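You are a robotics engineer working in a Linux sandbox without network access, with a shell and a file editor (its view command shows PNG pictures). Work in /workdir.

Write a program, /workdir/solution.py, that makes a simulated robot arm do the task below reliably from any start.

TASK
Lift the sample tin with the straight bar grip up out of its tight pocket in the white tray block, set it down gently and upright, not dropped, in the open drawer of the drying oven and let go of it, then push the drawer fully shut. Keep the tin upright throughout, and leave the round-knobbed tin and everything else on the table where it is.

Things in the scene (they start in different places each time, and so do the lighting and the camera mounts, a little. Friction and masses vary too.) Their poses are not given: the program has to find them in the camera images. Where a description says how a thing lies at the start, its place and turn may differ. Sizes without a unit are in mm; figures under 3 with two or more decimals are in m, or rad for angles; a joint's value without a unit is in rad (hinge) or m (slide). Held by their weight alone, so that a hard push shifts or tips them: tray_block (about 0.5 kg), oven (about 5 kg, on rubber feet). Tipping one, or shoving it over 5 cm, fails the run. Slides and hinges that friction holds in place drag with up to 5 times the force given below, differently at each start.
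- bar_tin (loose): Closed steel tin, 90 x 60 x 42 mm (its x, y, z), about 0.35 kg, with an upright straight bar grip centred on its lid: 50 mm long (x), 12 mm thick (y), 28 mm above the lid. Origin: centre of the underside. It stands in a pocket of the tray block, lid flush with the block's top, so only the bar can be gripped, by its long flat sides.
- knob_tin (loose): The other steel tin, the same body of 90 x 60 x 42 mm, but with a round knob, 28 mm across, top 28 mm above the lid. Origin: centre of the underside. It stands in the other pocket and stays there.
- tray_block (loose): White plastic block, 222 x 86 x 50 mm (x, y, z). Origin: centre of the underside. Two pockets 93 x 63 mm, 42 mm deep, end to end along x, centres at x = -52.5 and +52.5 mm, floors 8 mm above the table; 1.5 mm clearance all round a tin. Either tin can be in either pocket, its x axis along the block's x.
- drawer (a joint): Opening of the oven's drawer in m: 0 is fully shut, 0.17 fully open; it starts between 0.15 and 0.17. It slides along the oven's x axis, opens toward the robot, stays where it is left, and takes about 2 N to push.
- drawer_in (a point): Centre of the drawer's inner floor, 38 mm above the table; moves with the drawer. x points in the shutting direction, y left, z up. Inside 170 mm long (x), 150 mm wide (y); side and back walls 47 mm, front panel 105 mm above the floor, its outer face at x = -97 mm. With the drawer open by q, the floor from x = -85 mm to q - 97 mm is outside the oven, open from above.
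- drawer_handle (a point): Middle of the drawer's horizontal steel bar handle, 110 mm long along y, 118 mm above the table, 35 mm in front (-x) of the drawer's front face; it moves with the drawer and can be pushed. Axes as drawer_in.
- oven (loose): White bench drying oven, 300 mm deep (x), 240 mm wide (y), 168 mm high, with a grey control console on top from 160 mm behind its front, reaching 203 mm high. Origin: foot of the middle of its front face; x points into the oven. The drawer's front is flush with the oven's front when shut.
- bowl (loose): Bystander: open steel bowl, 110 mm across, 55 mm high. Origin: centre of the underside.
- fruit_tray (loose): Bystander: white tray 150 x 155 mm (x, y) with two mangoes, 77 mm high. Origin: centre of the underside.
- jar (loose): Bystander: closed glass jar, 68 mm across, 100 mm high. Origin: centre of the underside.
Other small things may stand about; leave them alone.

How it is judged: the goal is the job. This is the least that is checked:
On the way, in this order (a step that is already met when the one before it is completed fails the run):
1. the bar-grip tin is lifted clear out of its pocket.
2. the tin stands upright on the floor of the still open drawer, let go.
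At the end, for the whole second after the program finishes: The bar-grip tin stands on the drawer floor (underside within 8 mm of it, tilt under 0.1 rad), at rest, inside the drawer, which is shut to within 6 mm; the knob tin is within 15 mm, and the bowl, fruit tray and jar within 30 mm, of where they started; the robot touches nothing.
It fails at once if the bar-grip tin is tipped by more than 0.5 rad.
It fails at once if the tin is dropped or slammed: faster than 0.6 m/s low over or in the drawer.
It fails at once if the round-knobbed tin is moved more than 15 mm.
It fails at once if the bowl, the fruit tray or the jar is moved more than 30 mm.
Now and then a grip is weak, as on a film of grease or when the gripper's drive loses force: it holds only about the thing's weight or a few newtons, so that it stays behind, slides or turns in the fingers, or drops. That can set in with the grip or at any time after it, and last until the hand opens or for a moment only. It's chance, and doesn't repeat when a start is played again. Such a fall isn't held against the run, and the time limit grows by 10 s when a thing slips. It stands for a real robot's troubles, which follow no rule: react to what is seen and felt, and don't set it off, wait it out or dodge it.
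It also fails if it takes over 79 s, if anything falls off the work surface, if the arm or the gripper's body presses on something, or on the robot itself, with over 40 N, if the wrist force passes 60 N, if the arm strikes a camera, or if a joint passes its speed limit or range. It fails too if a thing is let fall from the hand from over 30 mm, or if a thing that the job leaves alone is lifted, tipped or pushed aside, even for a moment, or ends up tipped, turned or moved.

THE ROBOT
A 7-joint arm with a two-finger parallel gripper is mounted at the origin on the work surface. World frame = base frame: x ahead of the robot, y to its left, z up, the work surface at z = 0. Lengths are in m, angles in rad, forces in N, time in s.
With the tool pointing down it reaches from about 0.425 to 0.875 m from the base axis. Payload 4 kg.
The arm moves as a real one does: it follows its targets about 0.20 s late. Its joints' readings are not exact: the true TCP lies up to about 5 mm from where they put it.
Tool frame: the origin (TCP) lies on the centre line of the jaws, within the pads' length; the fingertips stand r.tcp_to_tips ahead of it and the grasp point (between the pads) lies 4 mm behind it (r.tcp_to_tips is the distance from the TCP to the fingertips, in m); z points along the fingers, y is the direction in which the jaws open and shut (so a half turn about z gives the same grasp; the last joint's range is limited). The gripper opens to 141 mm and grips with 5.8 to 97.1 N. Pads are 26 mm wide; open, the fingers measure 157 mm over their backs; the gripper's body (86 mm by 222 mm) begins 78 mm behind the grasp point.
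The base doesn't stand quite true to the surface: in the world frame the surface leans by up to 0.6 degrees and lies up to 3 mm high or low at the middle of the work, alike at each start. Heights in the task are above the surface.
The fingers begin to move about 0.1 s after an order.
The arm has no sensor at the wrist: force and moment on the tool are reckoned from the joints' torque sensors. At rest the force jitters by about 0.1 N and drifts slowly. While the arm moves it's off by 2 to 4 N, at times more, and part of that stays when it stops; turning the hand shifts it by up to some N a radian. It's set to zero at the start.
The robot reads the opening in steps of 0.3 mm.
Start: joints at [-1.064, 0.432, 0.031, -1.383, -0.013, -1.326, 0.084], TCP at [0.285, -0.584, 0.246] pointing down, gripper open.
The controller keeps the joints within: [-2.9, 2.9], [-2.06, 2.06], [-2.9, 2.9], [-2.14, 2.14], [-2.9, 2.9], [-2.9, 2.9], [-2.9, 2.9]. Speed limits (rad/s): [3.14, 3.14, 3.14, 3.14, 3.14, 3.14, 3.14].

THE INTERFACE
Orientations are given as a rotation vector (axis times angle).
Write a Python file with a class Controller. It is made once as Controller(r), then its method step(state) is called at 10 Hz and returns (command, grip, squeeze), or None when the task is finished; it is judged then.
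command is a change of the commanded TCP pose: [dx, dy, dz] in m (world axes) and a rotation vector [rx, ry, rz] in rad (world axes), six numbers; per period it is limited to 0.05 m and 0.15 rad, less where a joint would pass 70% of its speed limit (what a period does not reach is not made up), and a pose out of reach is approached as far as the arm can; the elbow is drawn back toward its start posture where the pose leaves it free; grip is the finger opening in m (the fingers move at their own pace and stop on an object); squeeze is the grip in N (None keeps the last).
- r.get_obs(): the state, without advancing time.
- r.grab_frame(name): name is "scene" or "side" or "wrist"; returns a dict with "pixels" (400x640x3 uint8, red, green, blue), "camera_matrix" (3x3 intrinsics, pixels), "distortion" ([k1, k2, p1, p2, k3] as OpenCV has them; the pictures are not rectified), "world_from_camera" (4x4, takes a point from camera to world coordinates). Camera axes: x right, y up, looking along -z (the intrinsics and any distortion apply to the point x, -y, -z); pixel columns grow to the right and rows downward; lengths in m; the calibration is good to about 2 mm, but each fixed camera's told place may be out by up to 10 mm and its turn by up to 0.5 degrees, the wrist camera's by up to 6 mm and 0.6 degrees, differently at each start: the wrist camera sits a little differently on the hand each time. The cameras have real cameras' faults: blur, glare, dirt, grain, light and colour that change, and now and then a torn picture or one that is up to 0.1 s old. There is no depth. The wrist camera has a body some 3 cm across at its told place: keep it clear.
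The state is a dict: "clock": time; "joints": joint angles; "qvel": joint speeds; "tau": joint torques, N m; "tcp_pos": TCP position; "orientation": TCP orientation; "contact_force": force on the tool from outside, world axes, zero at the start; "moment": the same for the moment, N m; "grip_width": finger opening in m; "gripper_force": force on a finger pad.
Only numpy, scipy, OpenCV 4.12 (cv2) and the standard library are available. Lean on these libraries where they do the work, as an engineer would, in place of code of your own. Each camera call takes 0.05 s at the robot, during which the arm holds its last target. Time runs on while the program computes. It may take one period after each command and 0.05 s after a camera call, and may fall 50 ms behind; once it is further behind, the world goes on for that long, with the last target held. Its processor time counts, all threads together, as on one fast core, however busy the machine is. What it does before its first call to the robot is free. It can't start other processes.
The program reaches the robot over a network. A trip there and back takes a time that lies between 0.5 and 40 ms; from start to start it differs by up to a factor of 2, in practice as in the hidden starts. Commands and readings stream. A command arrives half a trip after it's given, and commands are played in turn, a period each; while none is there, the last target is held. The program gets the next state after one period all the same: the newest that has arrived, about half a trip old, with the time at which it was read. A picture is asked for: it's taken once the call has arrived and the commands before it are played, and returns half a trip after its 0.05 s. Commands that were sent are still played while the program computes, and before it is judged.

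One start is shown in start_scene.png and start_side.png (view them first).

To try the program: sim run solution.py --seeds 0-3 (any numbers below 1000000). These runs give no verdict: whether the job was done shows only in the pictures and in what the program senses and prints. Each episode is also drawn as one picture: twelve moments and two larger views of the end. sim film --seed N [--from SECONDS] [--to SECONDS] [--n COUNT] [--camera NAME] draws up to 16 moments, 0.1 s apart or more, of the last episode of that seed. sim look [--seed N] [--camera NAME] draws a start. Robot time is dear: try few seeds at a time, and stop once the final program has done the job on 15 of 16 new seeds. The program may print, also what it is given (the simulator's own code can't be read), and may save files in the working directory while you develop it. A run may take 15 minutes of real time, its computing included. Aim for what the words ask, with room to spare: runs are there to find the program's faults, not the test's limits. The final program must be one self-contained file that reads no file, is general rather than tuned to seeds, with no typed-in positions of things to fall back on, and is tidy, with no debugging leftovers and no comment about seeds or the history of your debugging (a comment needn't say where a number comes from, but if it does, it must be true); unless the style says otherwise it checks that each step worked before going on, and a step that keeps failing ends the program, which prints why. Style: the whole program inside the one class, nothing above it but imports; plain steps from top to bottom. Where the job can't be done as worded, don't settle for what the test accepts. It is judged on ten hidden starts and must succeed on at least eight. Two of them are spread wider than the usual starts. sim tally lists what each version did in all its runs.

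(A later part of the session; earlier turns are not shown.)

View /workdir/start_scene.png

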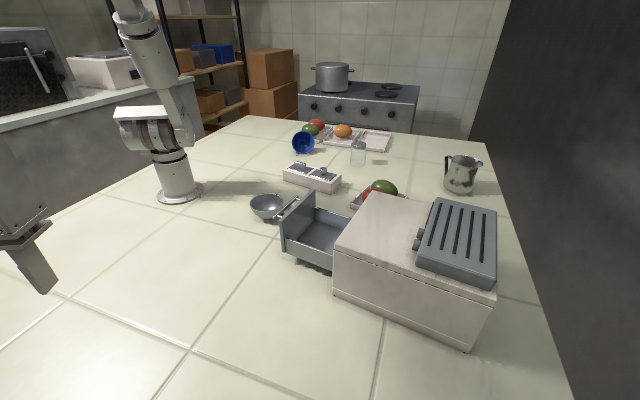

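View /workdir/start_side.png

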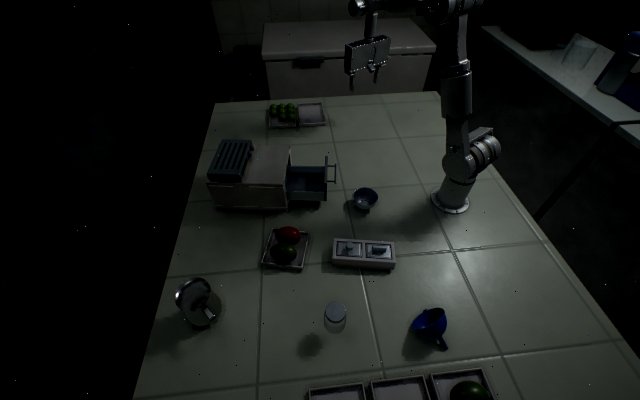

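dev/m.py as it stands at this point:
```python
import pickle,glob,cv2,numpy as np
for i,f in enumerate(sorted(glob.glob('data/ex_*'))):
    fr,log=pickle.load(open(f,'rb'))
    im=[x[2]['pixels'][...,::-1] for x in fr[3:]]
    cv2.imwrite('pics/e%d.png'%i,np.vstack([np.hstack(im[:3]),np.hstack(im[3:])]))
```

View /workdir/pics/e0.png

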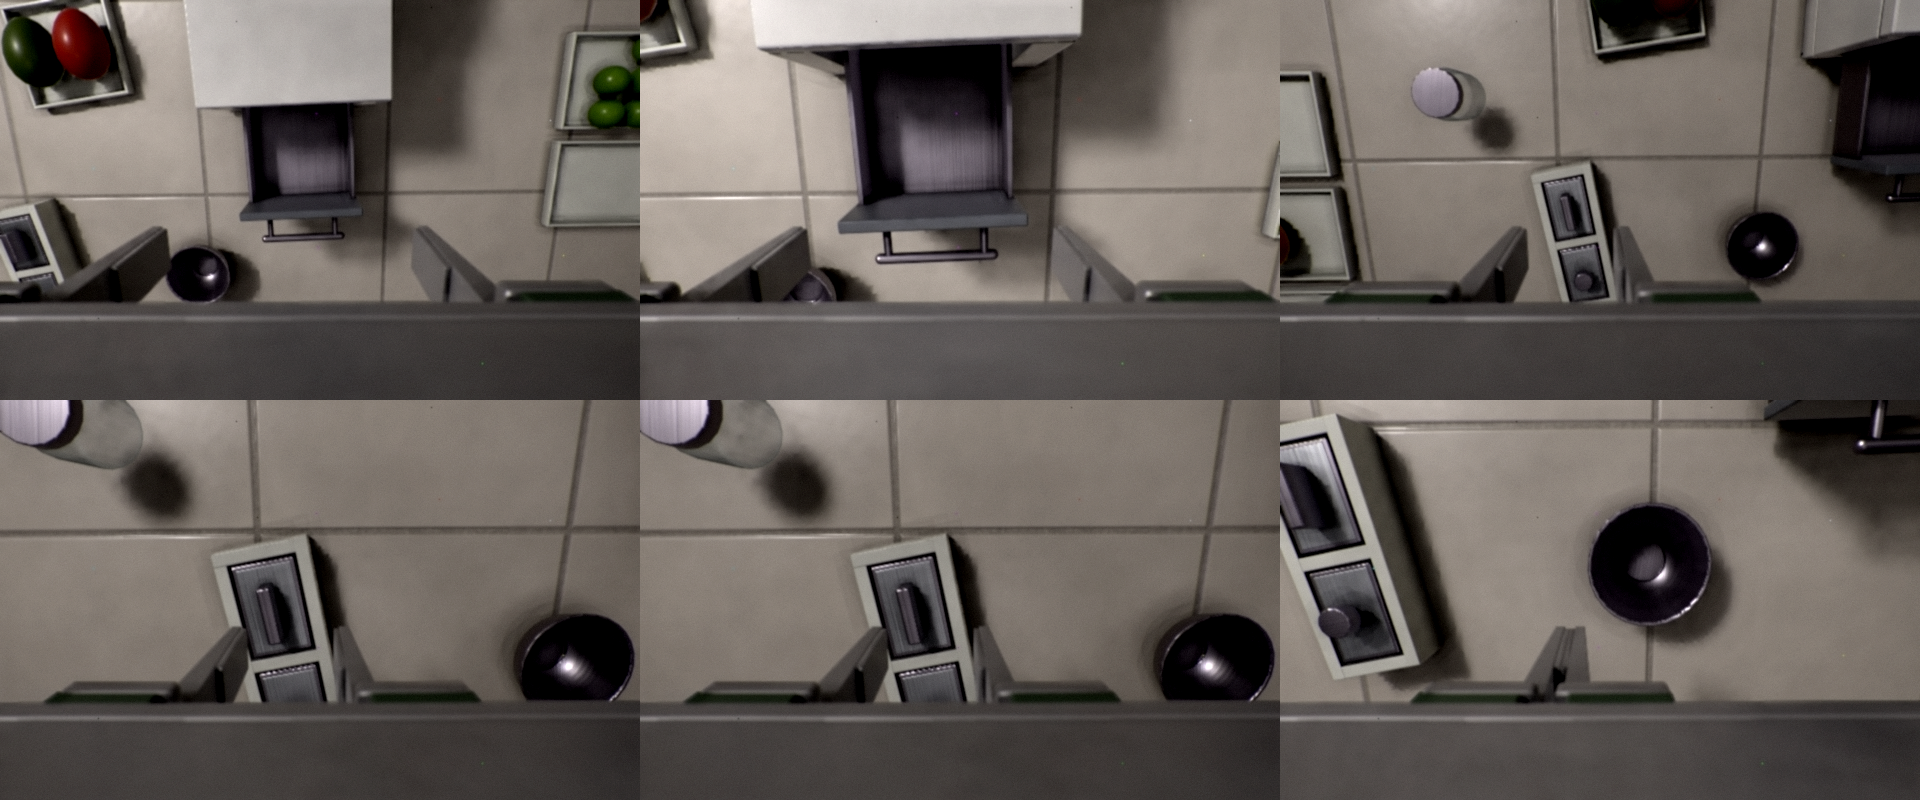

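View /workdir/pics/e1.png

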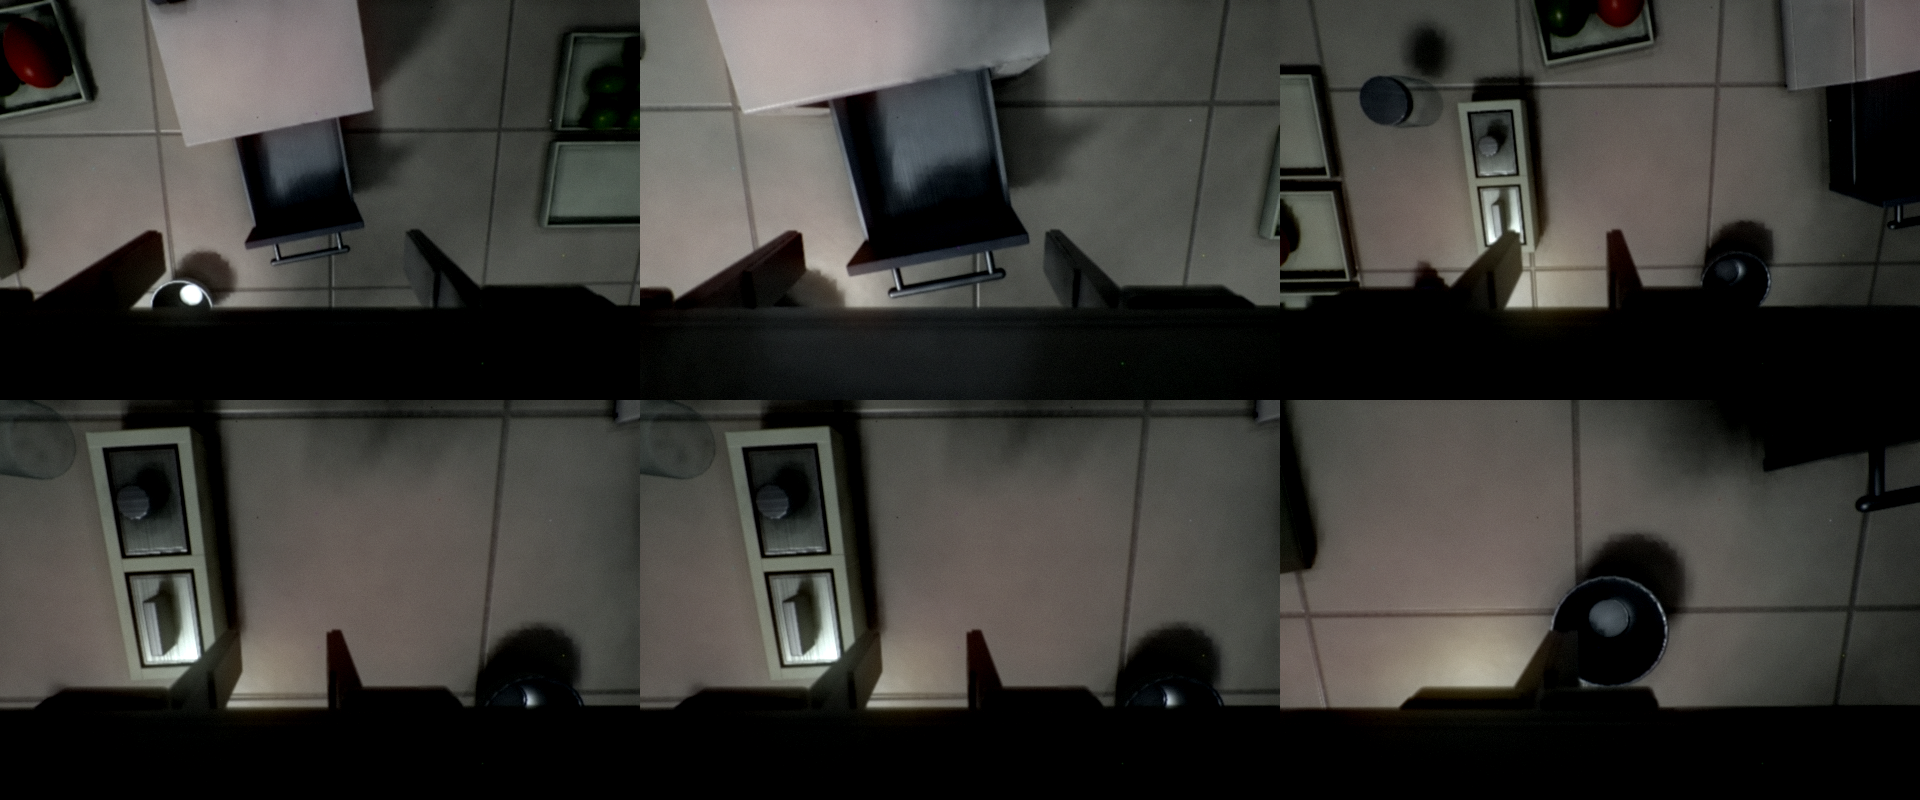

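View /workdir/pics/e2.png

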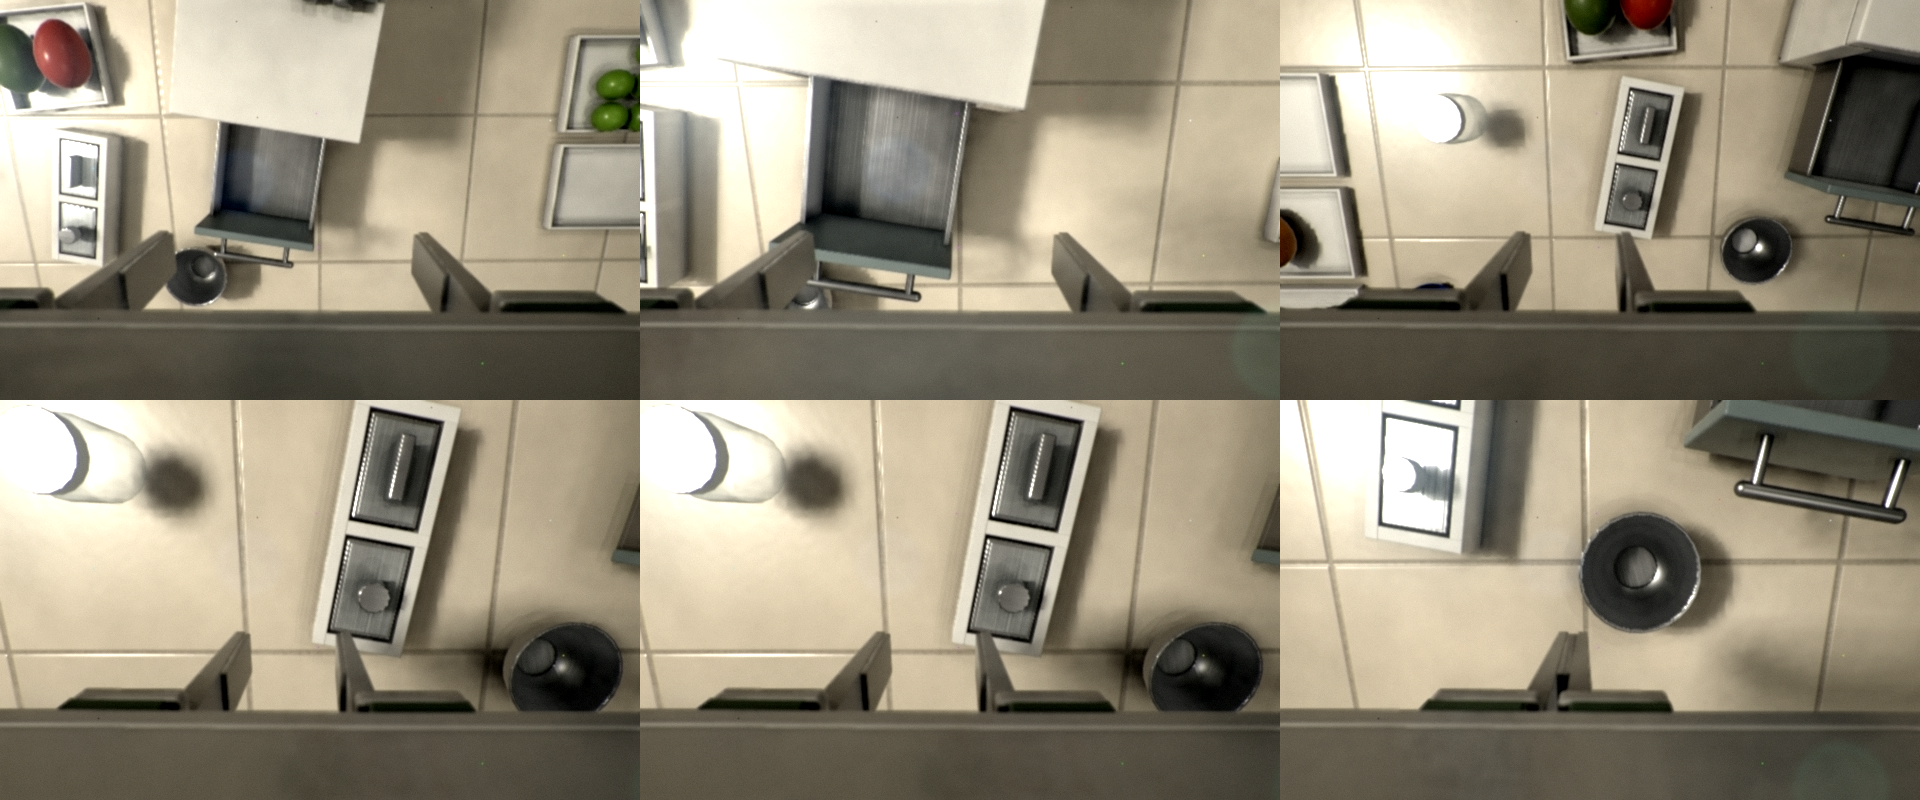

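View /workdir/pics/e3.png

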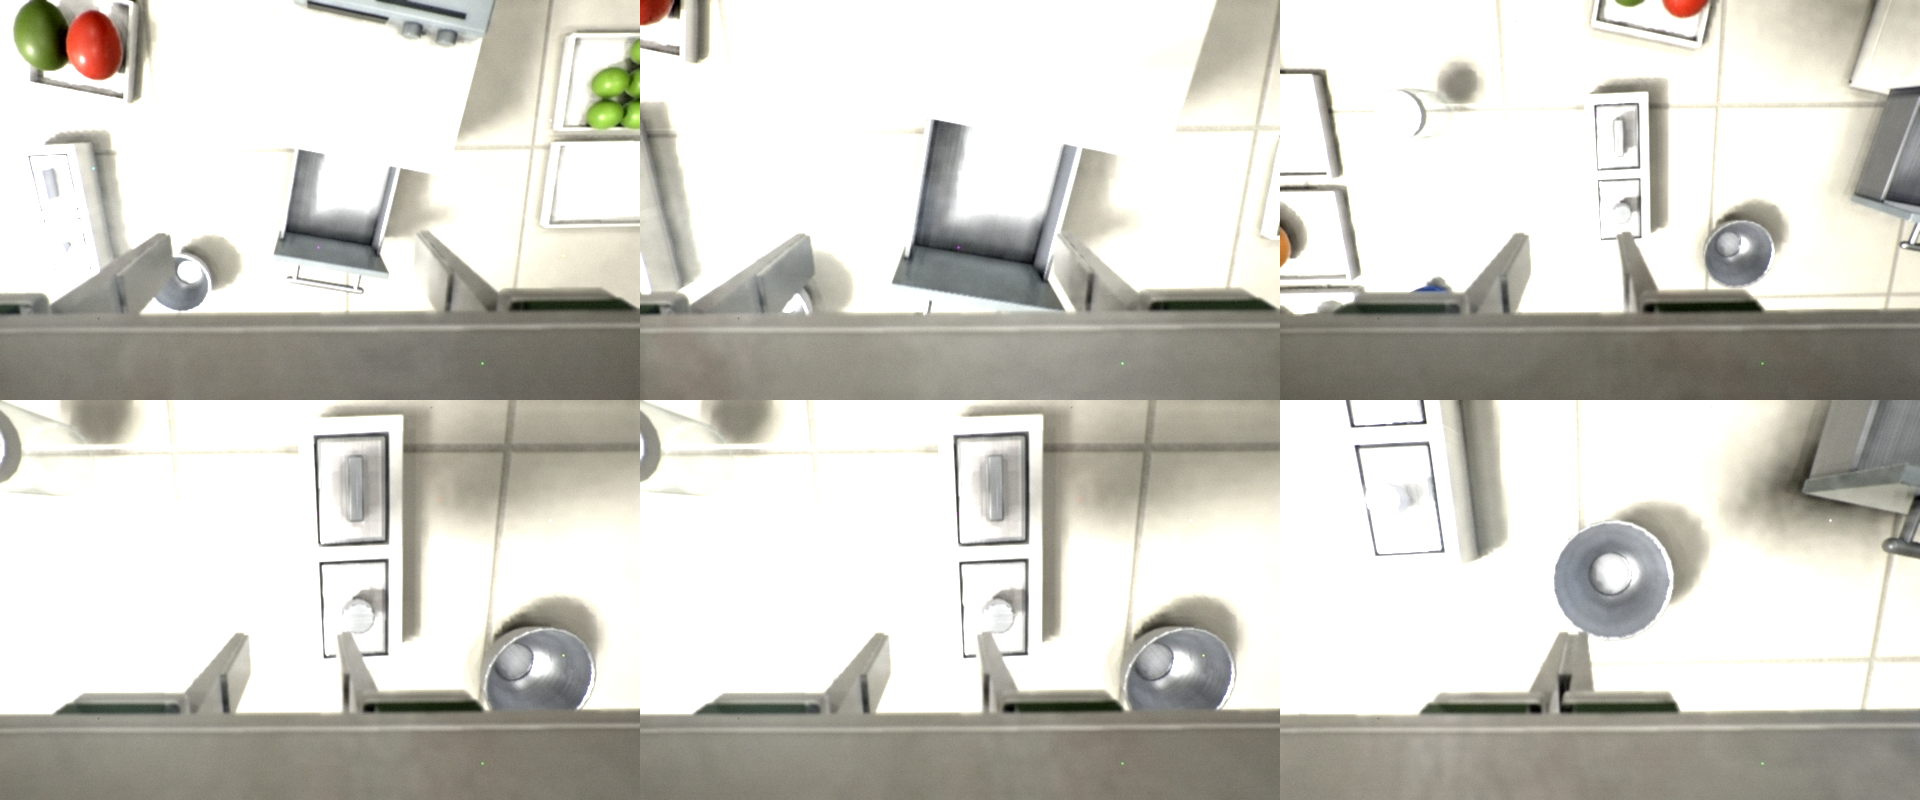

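```bash
cd /workdir; cat > dev/m.py <<'E'
import pickle,glob,cv2,numpy as np
from scipy.spatial.transform import Rotation as R
np.set_printoptions(precision=4,suppress=True,linewidth=150)
fs=sorted(glob.glob('data/ex_*'))
def back(f,uv,z):
    n=cv2.undistortPoints(np.array(uv,float).reshape(-1,1,2),f['camera_matrix'],np.array(f['distortion'])).reshape(-1,2)
    T=f['world_from_camera'];d=np.c_[n[:,0],-n[:,1],-np.ones(len(n))]@T[:3,:3].T
    return T[:3,3]+d*((z-T[2,3])/d[:,2])[:,None]
fr,log=pickle.load(open(fs[0],'rb'))
for n,o,f in fr[2:]:
    Rt=R.from_rotvec(o['orientation']).as_matrix();T=f['world_from_camera']
    print(Rt.T@(T[:3,3]-o['tcp_pos']),Rt[:,2],f.keys())
for st,p in log[:24]: print(round(st['clock'],3),st['tcp_pos']-p,st['contact_force'])
print([round(st['grip_width'],4) for st,p in log[55:75]])
print([round(st['gripper_force'],1) for st,p in log[-18:]])
ims=[]
for k in (0,2):
    fr,log=pickle.load(open(fs[k],'rb'))
    ims.append(cv2.resize(fr[4][2]['pixels'][:320,80:480,::-1],None,fx=2.5,fy=2.5,interpolation=cv2.INTER_CUBIC))
ims2=[]
for k in (0,2):
    fr,log=pickle.load(open(fs[k],'rb'))
    ims2.append(cv2.resize(fr[0][2]['pixels'][150:350,230:480,::-1],None,fx=4,fy=4,interpolation=cv2.INTER_CUBIC))
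cv2.imwrite('pics/a.png',np.vstack([np.hstack(ims),np.hstack(ims2)]))
fr,log=pickle.load(open(fs[0],'rb'));f=fr[4][2]
print(back(f,[(119,48),(441,35)],.168),back(f,[(199,221),(387,214),(199,233),(387,225)],.143),back(f,[(236,260),(358,255)],.118),back(f,[(206,60),(218,190),(372,60),(373,190),(363,60)],.085))
E
python3 dev/m.py
```

View /workdir/pics/a.png

```text
[ 0.0773  0.0179 -0.189 ] [ 0.0004  0.0085 -1.    ] dict_keys(['pixels', 'camera_matrix', 'distortion', 'world_from_camera'])
[ 0.0773  0.018  -0.189 ] [ 0.0076 -0.005  -1.    ] dict_keys(['pixels', 'camera_matrix', 'distortion', 'world_from_camera'])
[ 0.0772  0.018  -0.189 ] [ 0.0073 -0.0041 -1.    ] dict_keys(['pixels', 'camera_matrix', 'distortion', 'world_from_camera'])
[ 0.0773  0.018  -0.189 ] [ 0.0081 -0.0051 -1.    ] dict_keys(['pixels', 'camera_matrix', 'distortion', 'world_from_camera'])
[ 0.0773  0.018  -0.1889] [ 0.0075 -0.0043 -1.    ] dict_keys(['pixels', 'camera_matrix', 'distortion', 'world_from_camera'])
[ 0.0771  0.0181 -0.1886] [ 0.0075 -0.0043 -1.    ] dict_keys(['pixels', 'camera_matrix', 'distortion', 'world_from_camera'])
[ 0.0773  0.018  -0.189 ] [ 0.0072 -0.0039 -1.    ] dict_keys(['pixels', 'camera_matrix', 'distortion', 'world_from_camera'])
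0.0 [0. 0. 0.] [0. 0. 0.]
0.3 [-0.0025 -0.0012 -0.007 ] [-0.4502  0.4931 -0.8025]
0.4 [-0.0102 -0.004  -0.0236] [ 0.0657 -0.2087 -3.1578]
0.5 [-0.02   -0.0094 -0.0384] [-0.4998 -2.1391 -3.7377]
0.6 [-0.0293 -0.0152 -0.0486] [-2.0983 -1.7449 -4.2999]
0.7 [-0.0305 -0.0159 -0.0544] [-0.8536 -1.8023 -3.477 ]
0.8 [-0.0265 -0.0147 -0.0533] [-0.5695 -0.6886 -3.6356]
0.9 [-0.0201 -0.0122 -0.0444] [ 0.6728  0.0697 -4.0268]
1.0 [-0.0143 -0.0099 -0.0279] [-0.1317 -0.6216 -2.7996]
1.1 [-0.008  -0.0064 -0.0115] [-0.6437 -0.5069 -2.241 ]
1.2 [-0.0054 -0.0045 -0.0025] [-1.0728 -1.1473 -3.5282]
1.3 [-0.0047 -0.0037  0.0016] [-0.5827 -0.4108 -3.4137]
1.4 [-0.0044 -0.0035  0.0035] [-0.0778 -0.706  -3.0942]
1.5 [-0.0041 -0.0034  0.0043] [-0.4218 -0.9546 -3.4124]
1.6 [-0.0038 -0.0032  0.0048] [-0.7437 -1.1029 -3.2059]
1.7 [-0.0051 -0.0054  0.0049] [-1.4168 -0.862  -3.2174]
1.8 [-0.0091 -0.0114  0.0049] [-1.1796 -1.8226 -3.3131]
1.9 [-0.0158 -0.0203  0.0063] [-0.2888 -2.413  -2.9768]
2.0 [-0.0258 -0.0296  0.0059] [-0.6259 -3.4954 -2.7878]
2.1 [-0.0311 -0.035   0.0051] [-2.5587 -2.7647 -3.1884]
2.2 [-0.03   -0.0384  0.0042] [-3.0611 -1.0166 -2.7835]
2.3 [-0.0292 -0.0421  0.0036] [-1.8332 -2.0575 -1.556 ]
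2.4 [-0.0311 -0.0455  0.0034] [-1.1111 -3.3131 -2.3115]
2.5 [-0.0342 -0.049   0.0032] [-1.4323 -1.4622 -2.1666]
[0.14, 0.14, 0.1334, 0.1202, 0.1059, 0.0917, 0.0775, 0.0632, 0.0523, 0.0503, 0.05, 0.05, 0.05, 0.05, 0.05, 0.05, 0.05, 0.05, 0.05, 0.05]
[0.0, 0.0, 0.0, 0.0, 0.0, 0.0, 0.0, 0.0, 0.0, 0.0, 0.0, 0.0, 0.0, 0.0, 0.0, 0.0, 0.0, 0.0]
[[ 0.6776 -0.0765  0.168 ]
 [ 0.6854 -0.3088  0.168 ]] [[ 0.539  -0.1151  0.143 ]
 [ 0.5447 -0.28    0.143 ]
 [ 0.5279 -0.1142  0.143 ]
 [ 0.5346 -0.2804  0.143 ]] [[ 0.4913 -0.1393  0.118 ]
 [ 0.496  -0.2584  0.118 ]] [[ 0.68   -0.1145  0.085 ]
 [ 0.5543 -0.1172  0.085 ]
 [ 0.6793 -0.2712  0.085 ]
 [ 0.5536 -0.276   0.085 ]
 [ 0.6793 -0.2627  0.085 ]]
```

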